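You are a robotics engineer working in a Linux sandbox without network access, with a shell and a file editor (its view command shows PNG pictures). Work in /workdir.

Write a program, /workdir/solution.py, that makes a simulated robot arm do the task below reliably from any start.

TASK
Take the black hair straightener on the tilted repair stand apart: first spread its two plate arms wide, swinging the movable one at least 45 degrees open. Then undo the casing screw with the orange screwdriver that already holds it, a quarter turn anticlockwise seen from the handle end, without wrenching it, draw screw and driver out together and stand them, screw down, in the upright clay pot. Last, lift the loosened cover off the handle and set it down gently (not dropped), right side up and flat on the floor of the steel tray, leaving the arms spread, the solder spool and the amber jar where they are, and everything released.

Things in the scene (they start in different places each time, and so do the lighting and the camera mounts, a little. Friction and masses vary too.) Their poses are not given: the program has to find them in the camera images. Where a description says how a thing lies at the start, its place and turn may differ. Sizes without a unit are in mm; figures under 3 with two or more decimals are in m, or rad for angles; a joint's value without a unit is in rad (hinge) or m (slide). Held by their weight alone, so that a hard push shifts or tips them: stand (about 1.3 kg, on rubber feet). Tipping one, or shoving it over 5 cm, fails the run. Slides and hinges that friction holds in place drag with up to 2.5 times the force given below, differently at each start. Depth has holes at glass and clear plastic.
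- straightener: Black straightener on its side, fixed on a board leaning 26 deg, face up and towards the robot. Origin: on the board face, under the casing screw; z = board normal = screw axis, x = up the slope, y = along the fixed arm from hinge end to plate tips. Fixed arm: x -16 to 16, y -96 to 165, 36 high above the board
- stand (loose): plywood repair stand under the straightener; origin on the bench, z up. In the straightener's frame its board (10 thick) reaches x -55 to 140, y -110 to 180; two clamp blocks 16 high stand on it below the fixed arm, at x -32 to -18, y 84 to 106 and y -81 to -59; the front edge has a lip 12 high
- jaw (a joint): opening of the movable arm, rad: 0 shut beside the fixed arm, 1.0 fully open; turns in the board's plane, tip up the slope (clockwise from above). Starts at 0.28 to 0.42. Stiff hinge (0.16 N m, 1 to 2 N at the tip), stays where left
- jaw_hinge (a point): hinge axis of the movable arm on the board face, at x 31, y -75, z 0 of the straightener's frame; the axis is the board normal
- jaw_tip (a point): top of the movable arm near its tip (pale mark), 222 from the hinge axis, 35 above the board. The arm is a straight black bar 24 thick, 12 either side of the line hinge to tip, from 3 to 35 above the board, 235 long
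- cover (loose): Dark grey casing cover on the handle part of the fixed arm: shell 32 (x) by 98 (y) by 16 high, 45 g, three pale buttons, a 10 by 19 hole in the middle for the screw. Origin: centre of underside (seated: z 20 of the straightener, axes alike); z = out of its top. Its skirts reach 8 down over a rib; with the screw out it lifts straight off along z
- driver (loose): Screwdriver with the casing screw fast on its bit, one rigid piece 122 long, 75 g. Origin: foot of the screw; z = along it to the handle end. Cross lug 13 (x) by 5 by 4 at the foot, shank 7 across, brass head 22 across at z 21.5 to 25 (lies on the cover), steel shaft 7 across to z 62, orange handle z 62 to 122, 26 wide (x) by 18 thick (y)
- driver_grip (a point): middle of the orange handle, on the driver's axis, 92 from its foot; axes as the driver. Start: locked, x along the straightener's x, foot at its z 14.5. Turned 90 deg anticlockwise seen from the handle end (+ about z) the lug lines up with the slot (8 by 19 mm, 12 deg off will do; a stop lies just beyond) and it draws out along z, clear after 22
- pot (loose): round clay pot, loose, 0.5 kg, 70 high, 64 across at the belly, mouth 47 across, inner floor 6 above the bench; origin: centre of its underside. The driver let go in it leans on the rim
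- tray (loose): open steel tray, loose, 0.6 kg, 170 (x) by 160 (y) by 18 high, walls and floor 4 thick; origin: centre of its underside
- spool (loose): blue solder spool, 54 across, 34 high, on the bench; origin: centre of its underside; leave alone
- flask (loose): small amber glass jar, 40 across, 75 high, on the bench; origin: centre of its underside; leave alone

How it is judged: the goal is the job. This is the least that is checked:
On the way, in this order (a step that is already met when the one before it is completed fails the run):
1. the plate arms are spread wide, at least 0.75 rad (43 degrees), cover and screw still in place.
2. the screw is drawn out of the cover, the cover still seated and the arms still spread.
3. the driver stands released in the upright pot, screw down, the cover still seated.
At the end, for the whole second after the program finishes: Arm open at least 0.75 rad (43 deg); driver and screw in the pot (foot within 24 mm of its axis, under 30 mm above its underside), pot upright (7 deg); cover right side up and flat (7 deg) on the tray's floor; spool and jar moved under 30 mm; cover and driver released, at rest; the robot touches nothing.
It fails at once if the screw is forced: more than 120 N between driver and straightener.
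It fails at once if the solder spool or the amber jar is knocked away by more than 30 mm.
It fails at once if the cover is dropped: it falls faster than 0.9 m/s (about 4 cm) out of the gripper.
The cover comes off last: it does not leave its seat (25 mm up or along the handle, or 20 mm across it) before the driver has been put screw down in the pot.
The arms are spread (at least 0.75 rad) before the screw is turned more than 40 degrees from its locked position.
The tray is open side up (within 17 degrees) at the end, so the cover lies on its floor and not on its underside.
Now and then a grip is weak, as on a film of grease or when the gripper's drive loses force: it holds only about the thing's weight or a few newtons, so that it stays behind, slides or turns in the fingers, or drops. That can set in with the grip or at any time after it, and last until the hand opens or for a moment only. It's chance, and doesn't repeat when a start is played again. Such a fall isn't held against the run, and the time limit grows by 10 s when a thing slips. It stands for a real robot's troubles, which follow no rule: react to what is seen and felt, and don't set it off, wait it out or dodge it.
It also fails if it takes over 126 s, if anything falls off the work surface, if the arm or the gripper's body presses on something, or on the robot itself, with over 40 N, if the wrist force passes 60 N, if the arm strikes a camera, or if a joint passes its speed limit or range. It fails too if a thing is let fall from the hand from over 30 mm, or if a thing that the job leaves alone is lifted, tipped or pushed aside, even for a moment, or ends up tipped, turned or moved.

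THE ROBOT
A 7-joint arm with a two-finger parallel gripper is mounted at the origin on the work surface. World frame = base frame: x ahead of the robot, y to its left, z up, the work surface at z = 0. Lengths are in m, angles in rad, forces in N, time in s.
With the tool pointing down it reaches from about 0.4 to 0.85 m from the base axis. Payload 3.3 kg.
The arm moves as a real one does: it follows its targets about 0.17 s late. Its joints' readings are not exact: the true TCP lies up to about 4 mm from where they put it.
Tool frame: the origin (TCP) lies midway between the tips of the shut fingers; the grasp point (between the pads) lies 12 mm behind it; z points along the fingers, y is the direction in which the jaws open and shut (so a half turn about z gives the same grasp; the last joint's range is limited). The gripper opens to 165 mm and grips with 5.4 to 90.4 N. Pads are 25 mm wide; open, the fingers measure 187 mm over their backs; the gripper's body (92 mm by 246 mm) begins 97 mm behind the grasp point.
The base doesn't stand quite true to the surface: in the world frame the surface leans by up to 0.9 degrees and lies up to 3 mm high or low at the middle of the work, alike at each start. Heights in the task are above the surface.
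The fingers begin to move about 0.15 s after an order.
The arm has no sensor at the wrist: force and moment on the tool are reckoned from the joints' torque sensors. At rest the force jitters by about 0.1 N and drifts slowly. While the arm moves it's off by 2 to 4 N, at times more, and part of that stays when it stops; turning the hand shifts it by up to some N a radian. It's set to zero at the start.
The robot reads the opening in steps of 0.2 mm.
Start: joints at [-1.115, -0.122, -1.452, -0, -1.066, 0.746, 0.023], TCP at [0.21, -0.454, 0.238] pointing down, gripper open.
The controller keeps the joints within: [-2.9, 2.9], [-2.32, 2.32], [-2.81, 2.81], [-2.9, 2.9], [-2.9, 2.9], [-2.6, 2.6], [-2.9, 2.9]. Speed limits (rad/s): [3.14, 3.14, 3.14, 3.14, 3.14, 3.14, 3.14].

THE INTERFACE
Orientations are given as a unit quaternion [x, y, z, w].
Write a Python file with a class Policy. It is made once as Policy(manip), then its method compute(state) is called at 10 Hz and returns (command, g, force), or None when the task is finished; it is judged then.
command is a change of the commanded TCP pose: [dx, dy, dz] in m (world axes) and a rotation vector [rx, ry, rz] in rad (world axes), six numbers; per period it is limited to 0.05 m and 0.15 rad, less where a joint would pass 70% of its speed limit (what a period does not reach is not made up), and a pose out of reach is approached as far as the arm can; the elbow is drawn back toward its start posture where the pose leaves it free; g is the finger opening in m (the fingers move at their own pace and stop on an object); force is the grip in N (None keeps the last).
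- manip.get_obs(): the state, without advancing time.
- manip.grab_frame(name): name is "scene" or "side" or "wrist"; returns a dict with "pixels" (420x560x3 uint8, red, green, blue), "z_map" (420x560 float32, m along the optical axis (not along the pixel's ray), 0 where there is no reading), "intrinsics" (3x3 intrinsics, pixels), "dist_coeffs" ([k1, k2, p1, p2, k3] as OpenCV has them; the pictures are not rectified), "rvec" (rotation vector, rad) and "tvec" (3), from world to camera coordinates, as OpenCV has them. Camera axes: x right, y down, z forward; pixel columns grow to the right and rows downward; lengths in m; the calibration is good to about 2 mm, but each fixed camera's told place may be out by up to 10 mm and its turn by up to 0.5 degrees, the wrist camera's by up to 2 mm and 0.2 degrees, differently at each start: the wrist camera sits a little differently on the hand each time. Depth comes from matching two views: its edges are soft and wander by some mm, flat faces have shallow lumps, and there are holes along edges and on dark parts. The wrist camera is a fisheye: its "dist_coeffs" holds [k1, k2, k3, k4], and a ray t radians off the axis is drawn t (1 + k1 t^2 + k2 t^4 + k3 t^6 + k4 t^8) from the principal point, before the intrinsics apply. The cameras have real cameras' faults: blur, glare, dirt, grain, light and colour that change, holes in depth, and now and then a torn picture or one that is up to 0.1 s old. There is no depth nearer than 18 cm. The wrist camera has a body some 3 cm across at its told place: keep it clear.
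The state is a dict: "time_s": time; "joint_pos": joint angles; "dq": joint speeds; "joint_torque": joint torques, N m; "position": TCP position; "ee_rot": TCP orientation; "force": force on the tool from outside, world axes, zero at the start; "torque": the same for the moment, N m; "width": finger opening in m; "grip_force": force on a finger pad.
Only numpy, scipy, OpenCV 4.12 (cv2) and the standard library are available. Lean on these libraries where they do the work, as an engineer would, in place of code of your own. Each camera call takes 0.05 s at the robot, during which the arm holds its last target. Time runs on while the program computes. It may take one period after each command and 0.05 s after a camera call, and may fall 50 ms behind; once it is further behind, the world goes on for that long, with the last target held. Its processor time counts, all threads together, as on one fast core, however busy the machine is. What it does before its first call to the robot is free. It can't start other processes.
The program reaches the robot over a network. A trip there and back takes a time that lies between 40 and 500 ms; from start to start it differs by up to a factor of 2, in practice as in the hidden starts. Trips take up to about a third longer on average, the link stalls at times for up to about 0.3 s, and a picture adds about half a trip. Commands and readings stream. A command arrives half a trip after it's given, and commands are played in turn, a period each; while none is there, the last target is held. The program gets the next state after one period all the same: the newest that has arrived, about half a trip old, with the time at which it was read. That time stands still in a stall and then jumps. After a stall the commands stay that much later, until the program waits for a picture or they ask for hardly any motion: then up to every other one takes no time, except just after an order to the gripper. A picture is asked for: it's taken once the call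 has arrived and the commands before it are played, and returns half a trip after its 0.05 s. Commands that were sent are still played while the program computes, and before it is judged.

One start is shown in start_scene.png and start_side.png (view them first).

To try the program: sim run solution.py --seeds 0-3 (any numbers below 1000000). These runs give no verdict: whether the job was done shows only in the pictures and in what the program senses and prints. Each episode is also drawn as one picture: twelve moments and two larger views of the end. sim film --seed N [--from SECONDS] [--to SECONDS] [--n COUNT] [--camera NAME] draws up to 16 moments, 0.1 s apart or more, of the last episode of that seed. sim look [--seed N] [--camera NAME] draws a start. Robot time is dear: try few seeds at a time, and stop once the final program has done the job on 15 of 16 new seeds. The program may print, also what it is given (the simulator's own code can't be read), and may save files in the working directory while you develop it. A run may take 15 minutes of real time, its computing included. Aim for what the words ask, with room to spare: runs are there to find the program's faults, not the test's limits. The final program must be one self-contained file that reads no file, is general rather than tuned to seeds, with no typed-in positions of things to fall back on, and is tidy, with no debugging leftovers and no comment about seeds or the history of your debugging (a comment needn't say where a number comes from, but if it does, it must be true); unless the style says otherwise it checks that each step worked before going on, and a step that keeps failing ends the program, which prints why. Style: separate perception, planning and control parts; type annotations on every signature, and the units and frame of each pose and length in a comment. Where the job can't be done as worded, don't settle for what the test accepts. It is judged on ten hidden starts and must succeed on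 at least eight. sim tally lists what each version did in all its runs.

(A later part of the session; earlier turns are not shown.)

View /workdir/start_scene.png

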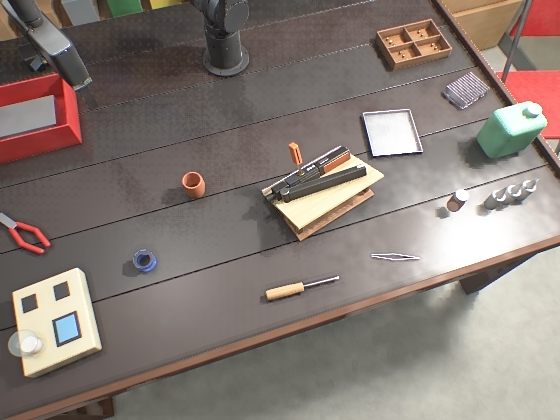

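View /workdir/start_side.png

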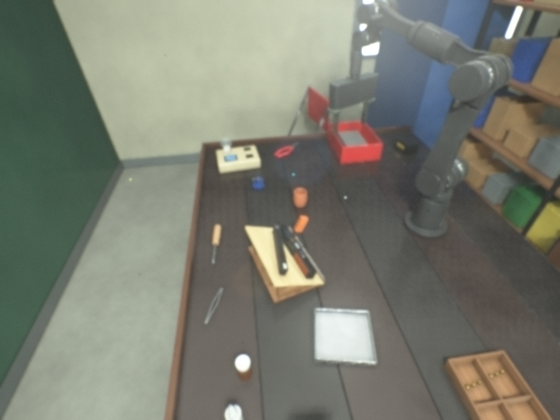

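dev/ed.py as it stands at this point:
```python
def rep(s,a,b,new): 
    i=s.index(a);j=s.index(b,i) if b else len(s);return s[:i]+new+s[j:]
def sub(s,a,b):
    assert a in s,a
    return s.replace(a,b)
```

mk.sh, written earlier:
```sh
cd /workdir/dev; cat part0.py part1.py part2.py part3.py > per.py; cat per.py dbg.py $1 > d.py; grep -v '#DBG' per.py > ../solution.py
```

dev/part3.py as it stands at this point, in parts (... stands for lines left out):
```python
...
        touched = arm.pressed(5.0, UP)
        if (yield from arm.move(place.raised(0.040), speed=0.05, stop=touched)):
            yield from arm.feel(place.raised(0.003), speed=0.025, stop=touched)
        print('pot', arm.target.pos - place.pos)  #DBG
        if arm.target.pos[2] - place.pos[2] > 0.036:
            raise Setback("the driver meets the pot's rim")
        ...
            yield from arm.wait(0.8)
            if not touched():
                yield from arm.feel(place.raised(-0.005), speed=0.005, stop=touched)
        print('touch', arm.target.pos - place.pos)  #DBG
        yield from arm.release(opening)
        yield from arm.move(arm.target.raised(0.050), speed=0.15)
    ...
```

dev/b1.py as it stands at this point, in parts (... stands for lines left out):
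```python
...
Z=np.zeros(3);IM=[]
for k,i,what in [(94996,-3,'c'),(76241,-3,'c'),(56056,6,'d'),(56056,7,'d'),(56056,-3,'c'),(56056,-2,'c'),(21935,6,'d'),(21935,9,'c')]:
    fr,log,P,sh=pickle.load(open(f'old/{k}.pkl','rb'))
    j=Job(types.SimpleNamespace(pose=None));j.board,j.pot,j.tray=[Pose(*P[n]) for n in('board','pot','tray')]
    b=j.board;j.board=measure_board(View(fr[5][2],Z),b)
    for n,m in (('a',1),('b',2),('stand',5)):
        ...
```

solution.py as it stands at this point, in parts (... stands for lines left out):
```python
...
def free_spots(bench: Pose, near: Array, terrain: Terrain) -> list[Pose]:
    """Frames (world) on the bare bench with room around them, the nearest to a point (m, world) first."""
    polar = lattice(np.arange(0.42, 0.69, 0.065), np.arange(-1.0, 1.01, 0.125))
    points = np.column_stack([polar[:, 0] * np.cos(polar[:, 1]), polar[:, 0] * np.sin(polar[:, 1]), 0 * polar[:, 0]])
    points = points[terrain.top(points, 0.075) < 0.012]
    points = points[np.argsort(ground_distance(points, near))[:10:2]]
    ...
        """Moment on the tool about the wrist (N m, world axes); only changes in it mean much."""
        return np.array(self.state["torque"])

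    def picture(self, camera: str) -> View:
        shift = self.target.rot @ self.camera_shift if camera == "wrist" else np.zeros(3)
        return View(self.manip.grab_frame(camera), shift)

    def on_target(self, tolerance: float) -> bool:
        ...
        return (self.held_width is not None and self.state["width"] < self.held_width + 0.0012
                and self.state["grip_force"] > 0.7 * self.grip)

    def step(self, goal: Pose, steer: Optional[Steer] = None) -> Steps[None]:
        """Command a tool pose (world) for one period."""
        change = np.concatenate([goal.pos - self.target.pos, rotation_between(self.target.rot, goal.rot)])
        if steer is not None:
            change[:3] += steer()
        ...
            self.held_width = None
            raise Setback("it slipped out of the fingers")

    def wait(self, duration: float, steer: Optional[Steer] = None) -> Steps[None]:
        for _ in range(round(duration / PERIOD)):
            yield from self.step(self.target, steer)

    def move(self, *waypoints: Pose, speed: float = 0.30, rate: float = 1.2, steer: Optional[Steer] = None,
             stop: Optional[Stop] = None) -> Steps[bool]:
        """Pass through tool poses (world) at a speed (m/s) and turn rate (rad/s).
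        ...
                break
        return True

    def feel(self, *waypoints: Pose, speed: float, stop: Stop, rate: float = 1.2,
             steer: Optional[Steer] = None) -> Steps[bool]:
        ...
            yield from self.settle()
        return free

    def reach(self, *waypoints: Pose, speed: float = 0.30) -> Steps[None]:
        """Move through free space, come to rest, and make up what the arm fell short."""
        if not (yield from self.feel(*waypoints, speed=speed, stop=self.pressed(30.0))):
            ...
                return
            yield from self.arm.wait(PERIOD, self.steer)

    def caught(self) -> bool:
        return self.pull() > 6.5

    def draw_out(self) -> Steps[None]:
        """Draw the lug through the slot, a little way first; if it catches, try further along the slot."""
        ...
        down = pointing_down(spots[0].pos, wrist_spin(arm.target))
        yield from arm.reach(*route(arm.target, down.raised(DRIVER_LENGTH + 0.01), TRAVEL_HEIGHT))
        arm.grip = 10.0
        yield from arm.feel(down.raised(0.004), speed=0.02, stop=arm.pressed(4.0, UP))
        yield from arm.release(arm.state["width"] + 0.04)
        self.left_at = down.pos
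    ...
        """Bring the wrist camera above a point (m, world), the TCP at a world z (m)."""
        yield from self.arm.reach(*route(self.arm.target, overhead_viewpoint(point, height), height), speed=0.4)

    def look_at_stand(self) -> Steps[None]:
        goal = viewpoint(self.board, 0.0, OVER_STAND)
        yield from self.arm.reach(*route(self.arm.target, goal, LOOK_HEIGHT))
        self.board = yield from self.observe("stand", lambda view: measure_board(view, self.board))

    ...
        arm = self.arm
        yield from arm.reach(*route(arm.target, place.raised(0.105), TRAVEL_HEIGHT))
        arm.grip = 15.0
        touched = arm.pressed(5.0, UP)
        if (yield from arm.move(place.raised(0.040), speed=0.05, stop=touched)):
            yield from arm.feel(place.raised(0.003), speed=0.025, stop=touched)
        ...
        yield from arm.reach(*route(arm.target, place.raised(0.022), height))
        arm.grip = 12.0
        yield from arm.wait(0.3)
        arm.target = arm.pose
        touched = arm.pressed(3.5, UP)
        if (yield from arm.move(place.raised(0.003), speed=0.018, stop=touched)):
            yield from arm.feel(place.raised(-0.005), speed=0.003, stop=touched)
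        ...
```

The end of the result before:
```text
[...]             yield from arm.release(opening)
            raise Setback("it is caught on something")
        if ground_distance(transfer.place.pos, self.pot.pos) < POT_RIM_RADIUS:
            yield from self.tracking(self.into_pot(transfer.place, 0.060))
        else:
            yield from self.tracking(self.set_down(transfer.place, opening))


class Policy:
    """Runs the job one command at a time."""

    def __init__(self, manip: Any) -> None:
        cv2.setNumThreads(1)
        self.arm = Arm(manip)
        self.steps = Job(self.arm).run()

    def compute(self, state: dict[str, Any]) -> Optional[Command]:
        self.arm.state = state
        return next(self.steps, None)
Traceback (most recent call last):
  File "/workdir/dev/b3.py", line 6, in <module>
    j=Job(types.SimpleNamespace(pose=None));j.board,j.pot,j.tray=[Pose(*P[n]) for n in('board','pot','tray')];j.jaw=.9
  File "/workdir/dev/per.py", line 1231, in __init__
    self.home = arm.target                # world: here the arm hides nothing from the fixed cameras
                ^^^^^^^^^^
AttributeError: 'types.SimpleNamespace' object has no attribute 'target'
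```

```bash
cd /workdir/dev; sed -i 's/SimpleNamespace(pose=None)/SimpleNamespace(target=None)/' b1.py b3.py; python3 - <<'E'
from ed import *
s=open('part3.py').read()
s=s.replace("rate: float = 1.2","rate: float = 1.0")
s=sub(s,"    def reach(self",'''    def lower(self, near: Pose, end: Pose, speeds: tuple[float, float], limit: float) -> Steps[None]:
        """Go down to near, then on to end (world), each at its speed (m/s), until the load bears with a limit (N).

        The force reading is noisy in motion, so a touch only counts if it lasts or comes again at the same height.
        """
        touched, last = self.pressed(limit, UP), np.inf
        for _ in range(ATTEMPTS):
            if self.target.pos[2] > near.pos[2] and not (yield from self.move(near, speed=speeds[0], stop=touched)):
                yield from self.wait(1.0)
            elif (yield from self.feel(end, speed=speeds[1], stop=touched)):
                return
            if touched() or last - self.target.pos[2] < 0.002:
                return
            last = self.target.pos[2]

    def reach(self''')
s=rep(s,"        touched = arm.pressed(5.0, UP)","        print('pot'","        yield from arm.lower(place.raised(0.040), place.raised(0.003), (0.045, 0.025), 5.0)\n")
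s=rep(s,"        touched = arm.pressed(3.5, UP)","        print('touch'","        yield from arm.lower(place.raised(0.003), place.raised(-0.004), (0.018, 0.003), 4.0)\n")
s=sub(s,"        yield from arm.feel(down.raised(0.004), speed=0.02, stop=arm.pressed(4.0, UP))","        yield from arm.lower(down.raised(0.020), down.raised(0.004), (0.02, 0.01), 5.0)")
s=sub(s,'''        arm.target = arm.pose
''','''        arm.target = arm.pose  # at rest, so this takes out what the travel left over
''')
s=sub(s,"    def picture(self, camera: str) -> View:\n",'''    def picture(self, camera: str) -> View:
        """A view from the "scene", "side" or "wrist" camera."""
''')
s=sub(s,"-> Steps[None]:\n        for _ in range(round(duration",'''-> Steps[None]:
        """Hold the target for a duration (s)."""
        for _ in range(round(duration''')
s=sub(s,"    def caught(self) -> bool:\n",'''    def caught(self) -> bool:
        """Whether the lug is lifting the stand instead of passing through the slot."""
''')
s=sub(s,"Steps[None]:\n        self.left_at, reason",'''Steps[None]:
        """Run a step, and run it again after each setback, up to the number of attempts."""
        self.left_at, reason''')
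s=sub(s,"    def look_at_stand(self) -> Steps[None]:\n",'''    def look_at_stand(self) -> Steps[None]:
        """Look down the screw's axis and measure the board frame anew."""
''')
s=sub(s,'''the step''','''the step''') if False else s
open('part3.py','w').write(s)
s=open('part2.py').read()
s=sub(s,"    points = np.column_stack([polar[:, 0] * np.cos(polar[:, 1]), polar[:, 0] * np.sin(polar[:, 1]), 0 * polar[:, 0]])","    points = np.array([radius * turn(\"z\", angle)[:, 0] for radius, angle in polar])")
open('part2.py','w').write(s)
E
sh mk.sh; grep -oE "^(def|class) \w+" ../solution.py | sort | uniq -d; python3 b3.py | head -14 | cut -c1-150; sed -n '1,/^# Planning/p' ../solution.py | head -330
```

```bash
cd /workdir; sed -n '/^# Planning/,/^# Control/p' solution.py
```

```text
loose [(208, 0.57, array([ 0.5679, -0.0668,  0.0297]), array([-0.9971, -0.0023, -0.0763]))]
[-0.0589  0.0026  0.0012] None [-0.012  0.     0.   ] 0.22962450981140137
loose [(203, 0.66, array([ 0.5668, -0.0699,  0.0298]), array([ 0.9973, -0.0128,  0.0729]))]
[-0.0596 -0.0006  0.0016] Transfer(pick=Pose(rot=array([[-0.9935,  0.0871,  0.0738],
       [ 0.0878,  0.9961,  0.0064],
       [-0.0729,  0.0128, -0.9973]]), pos=array([ 0.5519, -0.0686,  0.0287])), place=Pose(rot=array([[-0.866 , -0.5   ,  0.0096],
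       [-0.5   ,  0.866 ,  0.0021],
       [-0.0093, -0.003 , -1.    ]]), pos=array([0.4381, 0.1701, 0.0183])), width=np.float64(0.098), slack=0.02) [-0.012  0.     0.   ] 0.384243726730
[208, 82, 22, 21, 10]
[203, 55, 10, 10, 7, 5]
0.098 0.3 [ 0.7547 -0.0576 -0.6536] 40 0 [-0.0541 -0.0035  0.0113]
0.016 0.0 [ 0.0738  0.0064 -0.9973] 141 21 [-0.0394 -0.0008 -0.0002]
0.016 1.2 [ 0.0738  0.0064 -0.9973] 7 21 [-0.0343 -0.0014  0.0024]
0.098 0.3 [ 0.0738  0.0064 -0.9973] 173 0 [-0.0505 -0.0049  0.006 ]
"""Take the hair straightener apart: spread its arms, put the screw in the pot and the cover in the tray.

The file has four parts: geometry, perception, planning and control.

Units are m, rad, N and s throughout.  Frames:
  world  the robot's base frame
  tool   origin at the TCP, z along the fingers, y along their travel, the camera on the -x side
  board  the straightener's frame: origin under the screw, z the board normal, x up the slope
  driver origin at the screw's foot, z towards the handle end, x across the handle's width
  cover  origin in the middle of its bounding box, y along it, z out of its top
"""
from __future__ import annotations

from dataclasses import dataclass
from itertools import islice
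from typing import Any, Callable, Generator, Iterator, Optional, Sequence, TypeVar

import cv2
import numpy as np
from scipy import ndimage
from scipy.optimize import least_squares
from scipy.spatial.transform import Rotation

Array = np.ndarray
T = TypeVar("T")
Command = tuple[Array, float, float]  # TCP change (m, rad; world axes), opening (m), grip (N)
Steps = Generator[Command, None, T]   # an action: yields one command a period, then returns a T
Stop = Callable[[], bool]             # says when a motion must end early
Steer = Callable[[], Array]           # a correction (m, world axes) to add to each command

# ======================================================================================
# Geometry
# ======================================================================================

UP = np.array([0.0, 0.0, 1.0])                  # world

BOARD_TILT = np.radians(26.0)                   # rad
BOARD_X = (-0.055, 0.140)                       # m, board frame
BOARD_Y = (-0.110, 0.180)                       # m, board frame
ARM_HALF_WIDTH = 0.016                          # m, fixed arm, along board x
ARM_TOP = 0.036                                 # m, board z of the fixed arm's and the cover's top
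HINGE = np.array([0.031, -0.075, 0.0])          # m, board frame
JAW_TOP = 0.035                                 # m, board z
JAW_HALF_WIDTH = 0.012                          # m

DRIVER_SEAT = 0.0145                            # m, board z of the locked screw's foot
DRIVER_LENGTH = 0.122                           # m
HANDLE_MIDDLE = 0.092                           # m, driver z
HANDLE_SIZE = np.array([0.026, 0.018, 0.060])   # m, driver frame
COVER_SIZE = np.array([0.032, 0.098, 0.016])    # m, cover frame
RIB_TOP = 0.028                                 # m, board z of the rib under the cover

# Shapes as boxes, each a centre and half sizes (m, in the thing's own frame).
DRIVER_SHAPE = np.array([[(0, 0, 92), (13, 9, 30)], [(0, 0, 31), (3.5, 3.5, 31)],
                         [(0, 0, 23.2), (10, 10, 1.8)], [(0, 0, 2), (6.5, 2.5, 2)]]) / 1000
COVER_SHAPE = np.array([[(0, 0, 4), (16, 49, 4)],
                        [(14.5, 0, -4), (1.5, 49, 4)], [(-14.5, 0, -4), (1.5, 49, 4)]]) / 1000
# The empty spaces before, behind and above the stand's lip (board frame), where a fallen part may lodge.
BESIDE_LIP = np.array([[(-72, 35, 17), (11, 145, 12)], [(-35, 12, 20), (12, 66, 14)],
                       [(-55, 35, 25), (15, 145, 10.5)]]) / 1000

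POT_HEIGHT = 0.070                              # m
POT_RIM_RADIUS = 0.026                          # m, to the middle of the rim
POT_FLOOR = 0.006                               # m above the bench
TRAY_SIZE = np.array([0.170, 0.160, 0.018])     # m, tray frame
TRAY_WALL = 0.004                               # m, walls and floor

CAMERA_ON_TOOL = np.array([-0.074, 0.0, -0.210])  # m, tool frame; only used to aim the camera
PAD_SETBACK = 0.012                             # m from the TCP back to the grasp point
PAD_HALF_WIDTH = 0.0125                         # m, along tool x
REACH = (0.30, 0.90)                            # m from the base axis: where things are looked for


@dataclass(frozen=True)
class Pose:
    """A frame within its parent frame (the world, unless said otherwise)."""

    rot: Array  # 3x3, columns are the frame's axes
    pos: Array  # m

    def apply(self, local: Array | Sequence[float]) -> Array:
        """Points (m) from this frame into the parent frame."""
        return np.asarray(local) @ self.rot.T + self.pos

    def local(self, points: Array) -> Array:
        """Points (m) from the parent frame into this frame."""
        return (points - self.pos) @ self.rot

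    def slid(self, x: float = 0.0, y: float = 0.0, z: float = 0.0) -> Pose:
        """Moved along its own axes (m)."""
        return Pose(self.rot, self.apply([x, y, z]))

    def raised(self, height: float) -> Pose:
        """Moved along the parent's z (m)."""
        return Pose(self.rot, self.pos + height * UP)

    def turned(self, axis: str, angle: float) -> Pose:
        """Turned about one of its own axes (rad)."""
        return Pose(self.rot @ turn(axis, angle), self.pos)

    def inverse(self) -> Pose:
        return Pose(self.rot.T, -self.pos @ self.rot)

    def __matmul__(self, other: Pose) -> Pose:
        return Pose(self.rot @ other.rot, self.apply(other.pos))


def turn(axis: str, angle: float) -> Array:
    """Rotation matrix for an angle (rad) about "x", "y" or "z"."""
    return cv2.Rodrigues(float(angle) * np.eye(3)["xyz".index(axis)])[0]


def rotation_between(start: Array, end: Array) -> Array:
    """Rotation vector (rad, parent axes) that takes one rotation matrix to another."""
    return Rotation.from_matrix(end @ start.T).as_rotvec()


def unit(vector: Array) -> Array:
    return vector / np.linalg.norm(vector)


def axes_from(z_axis: Array, x_hint: Array) -> Array:
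    """Rotation matrix with the given z axis and its x axis as near to the hint as can be."""
    z = unit(z_axis)
    y = unit(np.cross(z, x_hint))
    return np.column_stack([np.cross(y, z), y, z])


def bearing(vector: Array) -> float:
    """Direction (rad) of a vector in the x-y plane."""
    return float(np.arctan2(vector[1], vector[0]))


def ground_distance(a: Array, b: Array) -> Array:
    """Distance (m) between points (m), their z left out."""
    return np.linalg.norm((a - b)[..., :2], axis=-1)


def lattice(*axes: Array | Sequence[float]) -> Array:
    """All combinations of the given coordinates, one point a row."""
    return np.stack(np.meshgrid(*axes), axis=-1).reshape(-1, len(axes))


def distance_to(shape: Array, points: Array) -> Array:
    """Distance (m, negative inside) from a shape to points (m, in its frame)."""
    excess = np.abs(points[:, None] - shape[:, 0]) - shape[:, 1]
    return (np.linalg.norm(np.maximum(excess, 0.0), axis=2) + np.minimum(excess.max(axis=2), 0.0)).min(axis=1)


# ======================================================================================
# Perception
# ======================================================================================

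HAND_HIDES = -0.11  # the hand covers the wrist picture where y / z (camera frame) exceeds this


class View:
    """One colour and depth picture, with its pixels as points (m, world)."""

    def __init__(self, frame: dict[str, Any], shift: Array) -> None:
        """shift: correction to the camera's told place (m, world)."""
        to_camera = Pose(cv2.Rodrigues(np.asarray(frame["rvec"], float))[0], np.ravel(frame["tvec"]))
        told = to_camera.inverse()
        self.camera = Pose(told.rot, told.pos + shift)  # world
        self.matrix = np.asarray(frame["intrinsics"], float)
        self.distortion = np.ravel(frame["dist_coeffs"]).astype(float)
        self.rgb = frame["pixels"].astype(np.float32)
        depth = frame["z_map"]
        self.points = self.camera.apply(self._rays(*depth.shape) * depth[..., None])
        distance = np.hypot(self.points[..., 0], self.points[..., 1])
        self.valid = ((depth > 0) & (distance > REACH[0]) & (distance < REACH[1])
                      & (self.points[..., 0] > 0) & (np.abs(self.points[..., 2] - 0.085) < 0.125))

    def _rays(self, rows: int, columns: int) -> Array:
        """Each pixel's ray in the camera frame, scaled to z = 1."""
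        v, u = np.mgrid[:rows, :columns].astype(float)
        flat = (np.dstack([u, v]) - self.matrix[:2, 2]) / np.diag(self.matrix)[:2]
        if len(self.distortion) == 4:
            angles = np.linspace(0.0, 1.5, 400)
            drawn = angles * np.polyval([*self.distortion[::-1], 1.0], angles ** 2)
            radius = np.hypot(flat[..., 0], flat[..., 1]) + 1e-9
            flat *= (np.tan(np.interp(radius, drawn, angles)) / radius)[..., None]
        elif self.distortion.any():
            pixels = np.dstack([u, v]).reshape(-1, 1, 2)
            flat = cv2.undistortPoints(pixels, self.matrix, self.distortion).reshape(flat.shape)
        return np.dstack([flat, np.ones((rows, columns))])

    def pixels_of(self, points: Array) -> Array:
        """Column and row at which points (m, world) are drawn."""
        local = self.camera.local(points).reshape(-1, 1, 3)
        project = cv2.fisheye.projectPoints if len(self.distortion) == 4 else cv2.projectPoints
        pixels = project(local, np.zeros(3), np.zeros(3), self.matrix, self.distortion)[0]
        return pixels.reshape(*points.shape[:-1], 2).astype(np.float32)

    def colours_at(self, grid: Array) -> Array:
        """The colours seen towards a rows x columns grid of points (m, world)."""
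        return cv2.remap(self.rgb, self.pixels_of(grid), None, cv2.INTER_LINEAR)

    def cloud(self) -> Array:
        """The points (m, world) in the working area."""
        return self.points[self.valid]


def densest(values: Array, window: float) -> tuple[float, int]:
    """Mean and count of the values in the fullest window of the given width."""
    ordered = np.sort(values)
    counts = np.searchsorted(ordered, ordered + window) - np.arange(len(ordered))
    first = int(np.argmax(counts))
    return float(ordered[first:first + counts[first]].mean()), int(counts[first])


def level_on(frame: Pose, points: Array) -> Pose:
    """The frame (world) tilted and lifted onto the main plane of points (m, in that frame)."""
    design = np.column_stack([points[:, :2], np.ones(len(points))])
    plane = np.array([0.0, 0.0, densest(points[:, 2], 0.010)[0]])
    for tolerance in (0.012, 0.006, 0.004, 0.003):  # m
        near = np.abs(points[:, 2] - design @ plane) < tolerance
        plane = np.linalg.lstsq(design[near], points[near, 2], rcond=None)[0]
    normal = np.array([-plane[0], -plane[1], 1.0])
    return frame @ Pose(axes_from(normal, np.array([1.0, 0.0, 0.0])), plane[2] * UP)


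def find_bench(view: View, around: Optional[Array] = None) -> Optional[Pose]:
    """A frame (world) on the work surface: all of it, or the part around a point (m, world)."""
    frame = Pose(np.eye(3), np.zeros(3) if around is None else around * [1, 1, 0])
    points = frame.local(view.cloud())
    points = points[np.abs(points[:, 2]) < 0.035]
    if around is not None:
        points = points[np.hypot(points[:, 0], points[:, 1]) < 0.28]
    return level_on(frame, points[::3]) if len(points) > 600 else None


def clusters(points: Array, cell: float, least: int) -> list[Array]:
    """Indices of the groups of at least so many points (m) that join up seen from above, largest first."""
    if len(points) == 0:
        return []
    index = ((points[:, :2] - points[:, :2].min(axis=0)) / cell).astype(int)
    taken = np.zeros(index.max(axis=0) + 1, np.uint8)
    taken[tuple(index.T)] = 1
    labels = cv2.connectedComponents(taken)[1][tuple(index.T)]
    sizes = np.bincount(labels)
    return [np.flatnonzero(labels == label) for label in np.argsort(-sizes) if sizes[label] >= least]


def over_stand(board: Pose, points: Array) -> Array:
    """Which points (m, world) belong to the board or to what is mounted on it."""
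    local = board.local(points)
    return np.all((local > [BOARD_X[0] - 0.012, BOARD_Y[0] - 0.012, -0.015])
                  & (local < [0.250, BOARD_Y[1] + 0.012, 0.200]), axis=1)


def redness(rgb: Array) -> Array:
    """About 0 for grey and wood, 0.3 and more for orange and clay, whatever the brightness."""
    return (rgb[..., 0] - np.maximum(rgb[..., 1], rgb[..., 2])) / (rgb[..., 0] + 10.0)


def spot_board(view: View, bench: Pose) -> Optional[Pose]:
    """Rough board frame (world): the raised patch that holds a leaning plane of the board's size."""
    cloud = view.cloud()
    raised = cloud[bench.local(cloud)[:, 2] > 0.025]
    rots = [turn("z", yaw) @ turn("y", -BOARD_TILT) for yaw in np.radians(np.arange(-80, 81))]
    for group in clusters(raised, 0.012, 500):
        points = raised[group]
        rot = max(rots, key=lambda r: densest(points @ r[:, 2], 0.005)[1])
        local = points @ rot
        level = densest(local[:, 2], 0.005)[0]
        face = local[np.abs(local[:, 2] - level) < 0.004]
        face = face[np.concatenate(clusters(face, 0.008, min(len(face) // 12, 100)) or [[0]])]
        low, high = np.percentile(face, [1, 99], axis=0)
        if len(face) > 0.15 * len(points) and abs(high[1] - low[1] - np.ptp(BOARD_Y)) < 0.04:
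            origin = [high[0] - BOARD_X[1], (low[1] + high[1]) / 2 - np.mean(BOARD_Y), level]
            return Pose(rot, rot @ origin)
    return None


def edge_offsets(view: View, frame: Pose, points: Array, normals: Array) -> Array:
    """How far (m) along its normal the colour edge lies from each point (m, in the frame)."""
    steps = np.linspace(-0.010, 0.010, 81)  # m
    strips = view.colours_at(frame.apply(points[:, None] + steps[:, None] * normals[:, None]))
    slope = np.linalg.norm(ndimage.gaussian_filter1d(strips, 5.0, axis=1, order=1), axis=2)
    return steps[np.argmax(slope, axis=1)]


def board_outline() -> tuple[Array, Array]:
    """Points (m, board frame) where the wood ends in a view from above, and normals off the wood."""
    edges = [((BOARD_X[1], -0.100, 0), (BOARD_X[1], 0.170, 0), (1, 0, 0)),
             ((-0.040, BOARD_Y[0], 0), (0.130, BOARD_Y[0], 0), (0, -1, 0)),
             ((-0.040, BOARD_Y[1], 0), (0.130, BOARD_Y[1], 0), (0, 1, 0)),
             ((-ARM_HALF_WIDTH, -0.050, ARM_TOP), (-ARM_HALF_WIDTH, 0.150, ARM_TOP), (1, 0, 0)),
             ((ARM_HALF_WIDTH, -0.040, ARM_TOP), (ARM_HALF_WIDTH, 0.055, ARM_TOP), (-1, 0, 0))]
    lines = [np.linspace(a, b, int(np.linalg.norm(np.subtract(a, b)) / 0.003)) for a, b, _ in edges]
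    normals = [np.tile(edge[2], (len(line), 1)) for line, edge in zip(lines, edges)]
    return np.vstack(lines), np.vstack(normals).astype(float)


def measure_board(view: View, rough: Pose) -> Optional[Pose]:
    """Board frame (world) from a close view: its plane from depth, the rest from colour edges."""
    cloud = view.cloud()
    local = rough.local(cloud)
    middle = np.array([np.mean(BOARD_X), np.mean(BOARD_Y), 0.0])
    near = np.all(np.abs(local - middle) < [0.125, 0.175, 0.025], axis=1)
    if near.sum() < 1500:
        return None
    board = level_on(rough, local[near])
    face = board.local(cloud[near])
    low, high = np.percentile(face[np.abs(face[:, 2]) < 0.003], [1, 99], axis=0)
    board = board.slid(high[0] + 0.002 - BOARD_X[1], (low[1] + high[1]) / 2 - middle[1])

    # Unknowns: shift in x and y, turn about z, and how far the bright wood bleeds over its edges.
    points, normals = board_outline()
    seen = view.camera.local(board.apply(points))
    clear = seen[:, 1] < HAND_HIDES * seen[:, 2]
    points, normals = points[clear], normals[clear]
    design = np.column_stack([normals[:, :2], np.cross(points, normals)[:, 2], np.ones(len(points))])
    for _ in range(3):
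        offsets = edge_offsets(view, board, points, normals)
        fit = least_squares(lambda p: design @ p - offsets, np.zeros(4), lambda p: design,
                            loss="cauchy", f_scale=0.0008, x_scale=[0.001, 0.001, 0.01, 0.001])
        board = board.slid(fit.x[0], fit.x[1]).turned("z", fit.x[2])
    return board if np.mean(np.abs(fit.fun) < 0.0015) > 0.45 else None


def measure_jaw(view: View, board: Pose) -> Optional[float]:
    """Opening of the movable arm (rad)."""
    local = board.local(view.cloud()) - HINGE
    radius, angle = np.hypot(local[:, 0], local[:, 1]), np.arctan2(local[:, 0], local[:, 1])
    top = ((np.abs(local[:, 2] - JAW_TOP) < 0.006) & (radius > 0.10) & (radius < 0.23)
           & (angle > 0.0) & (angle < 1.2))
    if top.sum() < 30:
        return None
```

```text
# Planning: tool poses (world) from what has been seen
# ======================================================================================

JAW_GOAL = 0.93        # rad
JAW_ENOUGH = 0.84      # rad
OVER_STAND = 0.175     # m, board z at which the TCP clears the driver
LOOK_HEIGHT = 0.205    # m, world z at which the empty hand clears the stand
TRAVEL_HEIGHT = 0.235  # m, world z of the TCP at which a hanging driver does
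SCREW_GRIP = 0.086     # m, driver z of the TCP while unscrewing

JOINT_AXES = np.array([[0, 0, 1], [0, 1, 0], [0, -1, 0], [0, 0, 1], [0, -1, 0], [0, 1, 0], [0, 0, 1]], float)
LINKS = np.array([[0, 0.009, 0.237], [0, 0, 0.368], [0, 0, 0.233], [0, -0.021, 0.233],
                  [0, 0, 0.136], [0, 0, 0.188], [0, 0, 0.188]])  # m, each in the frame after its joint
JOINT_RANGE = np.array([2.9, 2.32, 2.81, 2.9, 2.9, 2.6, 2.9])    # rad, either way
REST_POSTURE = np.array([0.0, -0.122, -1.452, 0.0, -1.066, 0.746, 0.0])  # rad


def facing(frame: Pose, spin: float) -> Pose:
    """Tool at the frame's origin, pointing along its -z, the camera spin (rad) from its x axis."""
    return frame.turned("z", spin).turned("y", np.pi)


def viewpoint(frame: Pose, spin: float, height: float) -> Pose:
    """Tool with the camera on the frame's z axis and the TCP at that height (m) in the frame."""
    return facing(frame.slid(z=height), spin).slid(x=-CAMERA_ON_TOOL[0])


def overhead_viewpoint(point: Array, height: float) -> Pose:
    """Tool with the camera about straight above a point (m, world) and the TCP at a world z (m).

    The hand is tipped towards the base so that it hides none of the point's surroundings.
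    """
    distance = np.clip(np.hypot(point[0], point[1]) - 0.125, 0.33, 0.65)  # m from the base axis
    frame = Pose(turn("z", bearing(point)), np.zeros(3))
    return facing(frame.slid(distance, 0.0, height).turned("y", 0.15), 0.0)


def pusher(board: Pose, opening: float, gap: float, height: float) -> Pose:
    """Shut fingers beside the movable arm at an opening (rad), a gap (m) from it, at a board z (m)."""
    jaw = board.slid(*HINGE).turned("z", -opening)
    plate, fingers = 0.003, 0.012  # m: the plate's thickness, half that of the shut fingers
    return facing(jaw.slid(-(JAW_HALF_WIDTH + plate + fingers + gap), 0.200, height), np.pi / 2)


def standing_driver(board: Pose, end: Pose) -> Pose:
    """Frame (world) of a driver that stands in the screw hole, from its handle's end (world).

    It leans a little down the slope, so its axis is taken between that end and the hole.
    """
    x, y, z = board.local(end.pos)
    return Pose(end.rot, board.apply([np.clip(x / 2, -0.0007, 0.0007), y, z - DRIVER_LENGTH]))


def screw_grips(board: Pose, driver: Pose) -> list[Pose]:
    """Tool (world) on the driver as it is, with the driver set square to the board, and with it unlocked."""
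    slot = board.slid(z=RIB_TOP)
    depth = driver.local(slot.pos)[2]
    pivot = Pose(board.rot, driver.slid(z=depth).pos)
    frames = [driver.slid(z=depth), upright(driver, pivot), pivot.turned("z", np.pi / 2)]
    return [facing(frame.slid(z=SCREW_GRIP - depth), 0.0) for frame in frames]


def cover_grips(board: Pose, tray: Pose) -> tuple[Pose, Pose]:
    """Tool (world) across the seated cover, and with the cover on the tray's floor."""
    tips = 0.0045  # m from the cover's underside up to the fingertips
    frames = board.slid(z=ARM_TOP - COVER_SIZE[2] + tips), upright(board, tray.slid(z=tips))
    options = [(facing(frames[0], spin), facing(frames[1], spin)) for spin in (np.pi / 2, -np.pi / 2)]
    return min(options, key=lambda poses: max(abs(wrist_spin(pose)) for pose in poses))


def better_vantage(thing: Pose, shape: Array, camera: Array) -> Optional[Array]:
    """A point (m, world) from above which to look again, or None if the camera's place (m, world) will do.

    A cover on its side must be seen at a slant, to tell its top from its underside.
    """
    if shape is COVER_SHAPE and abs(thing.rot[2, 0]) > 0.9:
        face = unit(thing.rot[:, 2] * [1, 1, 0])
        if abs((camera - thing.pos) @ face) < 0.09 or ground_distance(camera, thing.pos) > 0.24:
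            options = [thing.pos + way * 0.14 * face - 0.03 * unit(thing.pos * [1, 1, 0]) for way in (1, -1)]
            return min(options, key=lambda point: abs(np.hypot(point[0], point[1]) - 0.48))
        return None
    return thing.pos if ground_distance(camera, thing.pos) > 0.16 else None


def upright(held: Pose, place: Pose) -> Pose:
    """A held thing's frame moved to the place and tipped onto the place's z by the least turn."""
    tip = Rotation.align_vectors(place.rot[:, 2], held.rot[:, 2])[0]
    return Pose(tip.as_matrix() @ held.rot, place.pos)


def at_height(pose: Pose, height: float) -> Pose:
    """The pose moved straight up or down to a world z (m)."""
    return pose.raised(height - pose.pos[2])


def wrist_spin(tool: Pose) -> float:
    """How far (rad) the camera is turned from facing away from the base, were the tool pointing down."""
    (xx, xy), (yx, yy) = tool.rot[:2, :2]
    return float((np.arctan2(-xy - yx, yy - xx) - bearing(tool.pos) + np.pi) % (2 * np.pi) - np.pi)


def pointing_down(point: Array, spin: float) -> Pose:
    """Tool at a point (m, world) with the given wrist spin (rad)."""
    return facing(Pose(np.eye(3), point), bearing(point) + spin)


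def within_wrist_range(tool: Pose) -> Pose:
    """The downward tool pose (world), turned back about its axis if the last joint would near its limit."""
    spin = (wrist_spin(tool) + np.pi / 2) % (2 * np.pi) - np.pi / 2
    return tool.turned("z", max(spin - 2.3, 0.0))


def route(start: Pose, end: Pose, height: float) -> list[Pose]:
    """Waypoints up to a world z (m), across and down, round the base and the way the wrist's range allows."""
    first, last = (at_height(pose, max(height, pose.pos[2])) for pose in (start, end))
    middle = (first.pos + last.pos) / 2
    middle[:2] *= max(1.0, 0.32 / np.hypot(middle[0], middle[1]))
    spins = wrist_spin(start), wrist_spin(end)
    if abs(spins[1] - spins[0]) > 2.2:
        return [first, pointing_down(middle, sum(spins) / 2), last, end]
    half_turn = Rotation.from_rotvec(rotation_between(first.rot, last.rot) / 2).as_matrix()
    return [first, Pose(half_turn @ first.rot, middle), last, end]


def carry_height(start: Array, end: Array, terrain: Terrain) -> float:
    """World z (m) of the TCP at which a flat load and the hand clear the way between two points (m, world)."""
    aside = np.min([ground_distance(terrain.points, point) for point in np.linspace(start, end, 15)], axis=0)
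    room = np.interp(aside, [0.075, 0.076, 0.200, 0.201], [0.0, 0.050, 0.090, 1.0])  # m under the hand
    return float(np.max(terrain.points[:, 2] - room, initial=0.020)) + 0.030


def within_reach(tool: Pose) -> bool:
    """Whether the arm can take a tool pose (world) with room in its joints and its wrist clear of its base."""
    joints = REST_POSTURE + [bearing(tool.pos), 0, 0, 0, 0, 0, -wrist_spin(tool)]
    for _ in range(30):
        frames = [Pose(np.eye(3), np.zeros(3))]
        for axis, link, angle in zip(JOINT_AXES, LINKS, joints):
            frames.append(Pose(frames[-1].rot @ cv2.Rodrigues(axis * angle)[0], frames[-1].pos).slid(*link))
        error = np.concatenate([tool.pos - frames[-1].pos, rotation_between(frames[-1].rot, tool.rot)])
        if np.linalg.norm(error) < 0.001:
            clear = min(np.hypot(*frame.pos[:2]) for frame in frames[4:]) > 0.22
            return bool(clear and joints[2] < -0.35 and np.all(np.abs(joints) < JOINT_RANGE - 0.3))
        axes = np.array([frame.rot @ axis for frame, axis in zip(frames, JOINT_AXES)])
        levers = frames[-1].pos - np.array([frame.pos for frame in frames[:-1]])
        jacobian = np.hstack([np.cross(axes, levers), axes]).T
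        change = jacobian.T @ np.linalg.solve(jacobian @ jacobian.T + 1e-3 * np.eye(6), error)
        joints = joints + change * min(1.0, 0.3 / np.abs(change).max())
    return False


@dataclass(frozen=True)
class Hold:
    """A way to hold a thing."""

    tool: Pose         # in the thing's frame
    width: float       # m between the pads
    cost: float = 0.0  # above 0 for holds that are only taken if the better ones are blocked


@dataclass(frozen=True)
class Transfer:
    """Picking a thing up and putting it down again with the same hold."""

    pick: Pose    # tool, world
    place: Pose   # tool, world
    width: float  # m between the pads
    slack: float  # m: how much wider than that the fingers open


def cover_holds() -> list[Hold]:
    """Square to a face, and by the ends at a slant, which lets the cover be rolled a quarter turn."""
    half_z = COVER_SIZE[2] / 2
    corner = PAD_HALF_WIDTH * np.sqrt(0.5) + 0.0025  # m: keeps a slanted pad off the surface
    x, y, z = np.eye(3)
    holds = []
    for way in (1.0, -1.0):
        deep = way * (half_z - 0.004) * z
        for shallow, cost in ((0.0, 0.0), (0.007, 1.2)):  # m
            holds.append(Hold(Pose(axes_from(way * z, y), deep).slid(z=-shallow), COVER_SIZE[0], cost))
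            holds.append(Hold(Pose(axes_from(way * x, y), -way * 0.002 * x).slid(z=-shallow), COVER_SIZE[2], cost))
        for off, cost in ((0.0, 0.3), (0.008, 0.8), (-0.008, 0.8), (0.015, 1.5), (-0.015, 1.5)):  # m
            holds.append(Hold(Pose(axes_from(way * z, x), deep + off * x), COVER_SIZE[1], cost))
            holds.append(Hold(Pose(axes_from(way * x, z), off * z), COVER_SIZE[1], cost))
        for side in (1.0, -1.0):
            tip = side * 0.003 * x + way * (half_z - corner) * z
            holds.append(Hold(Pose(axes_from(side * x + way * z, x), tip), COVER_SIZE[1], 0.3))
    return holds


def driver_holds() -> list[Hold]:
    """By either pair of the handle's faces, at various slants towards the screw."""
    holds = []
    for quarter in range(4):
        depth, width = np.roll(HANDLE_SIZE[:2], quarter)
        for along, cost in ((0.002, 0.0), (0.016, 0.5), (-0.014, 0.5)):  # m from the handle's middle
            handle = Pose(turn("z", quarter * np.pi / 2), (HANDLE_MIDDLE + along) * UP)
            for slant in np.radians([-20, 0, 22, 32, 45, 70]):
                past_axis = depth / 2 - 0.003 - PAD_HALF_WIDTH * abs(np.sin(slant))
                holds.append(Hold(handle.slid(x=past_axis).turned("y", np.pi / 2 + slant), width, cost))
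    return holds


def hand_fits(tool: Pose, width: float, slack: float, terrain: Terrain, graze: bool = False) -> bool:
    """Whether the hand, open by width and slack (m), can come in along its axis to a pose (world).

    With graze, the fingers may use up a little of their safety margin.
    """
    x, y, z = tool.local(terrain.points).T
    y, back = np.abs(y), -z
    fingers = ((back > 0.001) & (np.abs(x) < PAD_HALF_WIDTH + 0.002 + 0.05 * back) & (y > width / 2)
               & (y < (width + slack) / 2 + 0.013 + 0.10 * back))
    body = (back > 0.100) & (np.abs(x) < 0.054) & (y < 0.131)
    camera = (back > 0.140) & (np.abs(x - CAMERA_ON_TOOL[0]) < 0.035) & (y < 0.035)
    return bool(np.count_nonzero(fingers) < (10 if graze else 4) and np.count_nonzero(body | camera) < 4)


def effort(tool: Pose) -> float:
    """How awkward a tool pose (world) is; infinite if the hand's body would come near the bench."""
    tilt = np.arccos(np.clip(-tool.rot[2, 2], -1.0, 1.0))
    if tilt > np.radians(70) or tool.pos[2] - np.abs(tool.rot[2]) @ [0.046, 0.123, -0.109] < 0.030:
        return np.inf
    outward = tool.rot[:2, 2] @ unit(tool.pos[:2])
    return float(tilt ** 2 - 0.3 * outward + 0.05 * wrist_spin(tool) ** 2)


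def transfers(thing: Pose, holds: list[Hold], goals: list[Pose], terrain: Terrain) -> Iterator[tuple[Transfer, Pose]]:
    """The easiest way to take a thing to each goal (all world) that can be reached, easiest first."""
    options = []
    for hold in holds:
        for tool in (hold.tool, hold.tool.turned("z", np.pi)):
            pick = thing @ tool
            if effort(pick) == np.inf:
                continue
            slacks = (s for s in (0.020, 0.010) if hand_fits(pick, hold.width, s, terrain, hold.cost > 1.0))
            slack = next(slacks, None)
            if slack is None or not within_reach(pick):
                continue
            cost = effort(pick) + hold.cost - 20.0 * slack
            for number, goal in enumerate(goals):
                place = goal @ tool
                way = 0.25 * abs(wrist_spin(place) - wrist_spin(pick)) + np.linalg.norm(place.pos - pick.pos)
                options.append((cost + effort(place) + way, number, Transfer(pick, place, hold.width, slack)))
    reached = set()
    for cost, number, transfer in sorted(options, key=lambda option: option[0]):
        if (cost < np.inf and number not in reached
                and hand_fits(transfer.place, transfer.width, transfer.slack, terrain) and within_reach(transfer.place)):
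            reached.add(number)
            yield transfer, goals[number]


def next_transfer(thing: Pose, holds: list[Hold], stages: list[list[Pose]], terrain: Terrain) -> Optional[Transfer]:
    """The first move towards the goals (world) of stages[0].

    Later stages hold ever less useful stopovers; one is only taken if an earlier stage can be reached from it.
    """
    for rank, goals in enumerate(stages):
        onward = [goal for stage in stages[:rank] for goal in stage]
        for transfer, goal in islice(transfers(thing, holds, goals, terrain), 12):
            if rank == 0 or any(transfers(goal, holds, onward, terrain)):
                return transfer
    return None


def sidestep(thing: Pose, shape: Array, terrain: Terrain) -> Array:
    """The level shift (m, world axes), if any is needed, after which a thing can be lifted without snagging."""
    near = terrain.points[ground_distance(terrain.points, thing.pos) < DRIVER_LENGTH]

    def snags(shift: Array) -> float:
        swept = np.vstack([near - shift - height * UP for height in (0.010, 0.020, 0.030)])
        return np.count_nonzero(distance_to(shape, thing.local(swept)) < 0.001) + 10 * shift.any()

    return min([np.zeros(3)] + [0.012 * turn("z", way)[:, 0] for way in np.arange(8) * np.pi / 4], key=snags)


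def any_yaw(place: Pose, rot: Array) -> list[Pose]:
    """Poses (world) at the place with an orientation (in its frame) turned every way about its z."""
    return [place.turned("z", yaw) @ Pose(rot, np.zeros(3)) for yaw in np.radians(np.arange(0, 360, 30))]


def free_spots(bench: Pose, near: Array, terrain: Terrain) -> list[Pose]:
    """Frames (world) on the bare bench with room around them, the nearest to a point (m, world) first."""
    polar = lattice(np.arange(0.42, 0.69, 0.065), np.arange(-1.0, 1.01, 0.125))
    points = np.array([radius * turn("z", angle)[:, 0] for radius, angle in polar])
    points = points[terrain.top(points, 0.075) < 0.012]
    points = points[np.argsort(ground_distance(points, near))[:10:2]]
    return [bench.slid(*bench.local(point)[:2]) for point in points]


def plan_driver(seen: Sighting, pot: Pose, terrain: Terrain) -> Optional[Transfer]:
    """Into the pot; failing that, to a free spot from which that can be done."""
    lying = axes_from(np.array([1.0, 0.0, 0.0]), np.array([0.0, 1.0, 0.0]))
    aside = [goal.slid(z=-DRIVER_LENGTH / 2).turned("z", quarter * np.pi / 2)
             for spot in free_spots(seen.bench, seen.pose.pos, terrain) for quarter in range(4)
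             for goal in any_yaw(spot.slid(z=HANDLE_SIZE[1 - quarter % 2] / 2), lying)]
    return next_transfer(seen.pose, driver_holds(), [any_yaw(pot.slid(z=POT_FLOOR), np.eye(3)), aside], terrain)


def plan_cover(seen: Sighting, tray: Pose, terrain: Terrain) -> Optional[Transfer]:
    """Right side up into the tray; failing that, somewhere free and as nearly right side up as can be."""

    def resting(places: list[Pose], *rolls: float) -> list[Pose]:
        rots = [turn("y", roll) for roll in rolls]
        return [goal for place in places for rot in rots
                for goal in any_yaw(place.slid(z=np.abs(rot[2]) @ COVER_SIZE / 2), rot)]

    spots = [tray, *free_spots(seen.bench, seen.pose.pos, terrain)]
    stages = [resting([tray], 0.0), resting(spots, 0.0, np.pi / 2, -np.pi / 2), resting(spots, np.pi)]
    return next_transfer(seen.pose, cover_holds(), stages, terrain)


def lies_in_tray(cover: Pose, tray: Pose) -> bool:
    """Whether the cover is right side up and flat on the tray's floor (both world)."""
    inside = tray.inverse() @ cover
    return bool(np.abs(inside.pos[:2]).max() < 0.068 and abs(inside.pos[2] - COVER_SIZE[2] / 2) < 0.004
                and abs(inside.rot[2, 1]) < 0.08 and inside.rot[2, 2] > 0.97)


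# ======================================================================================
# Control
```

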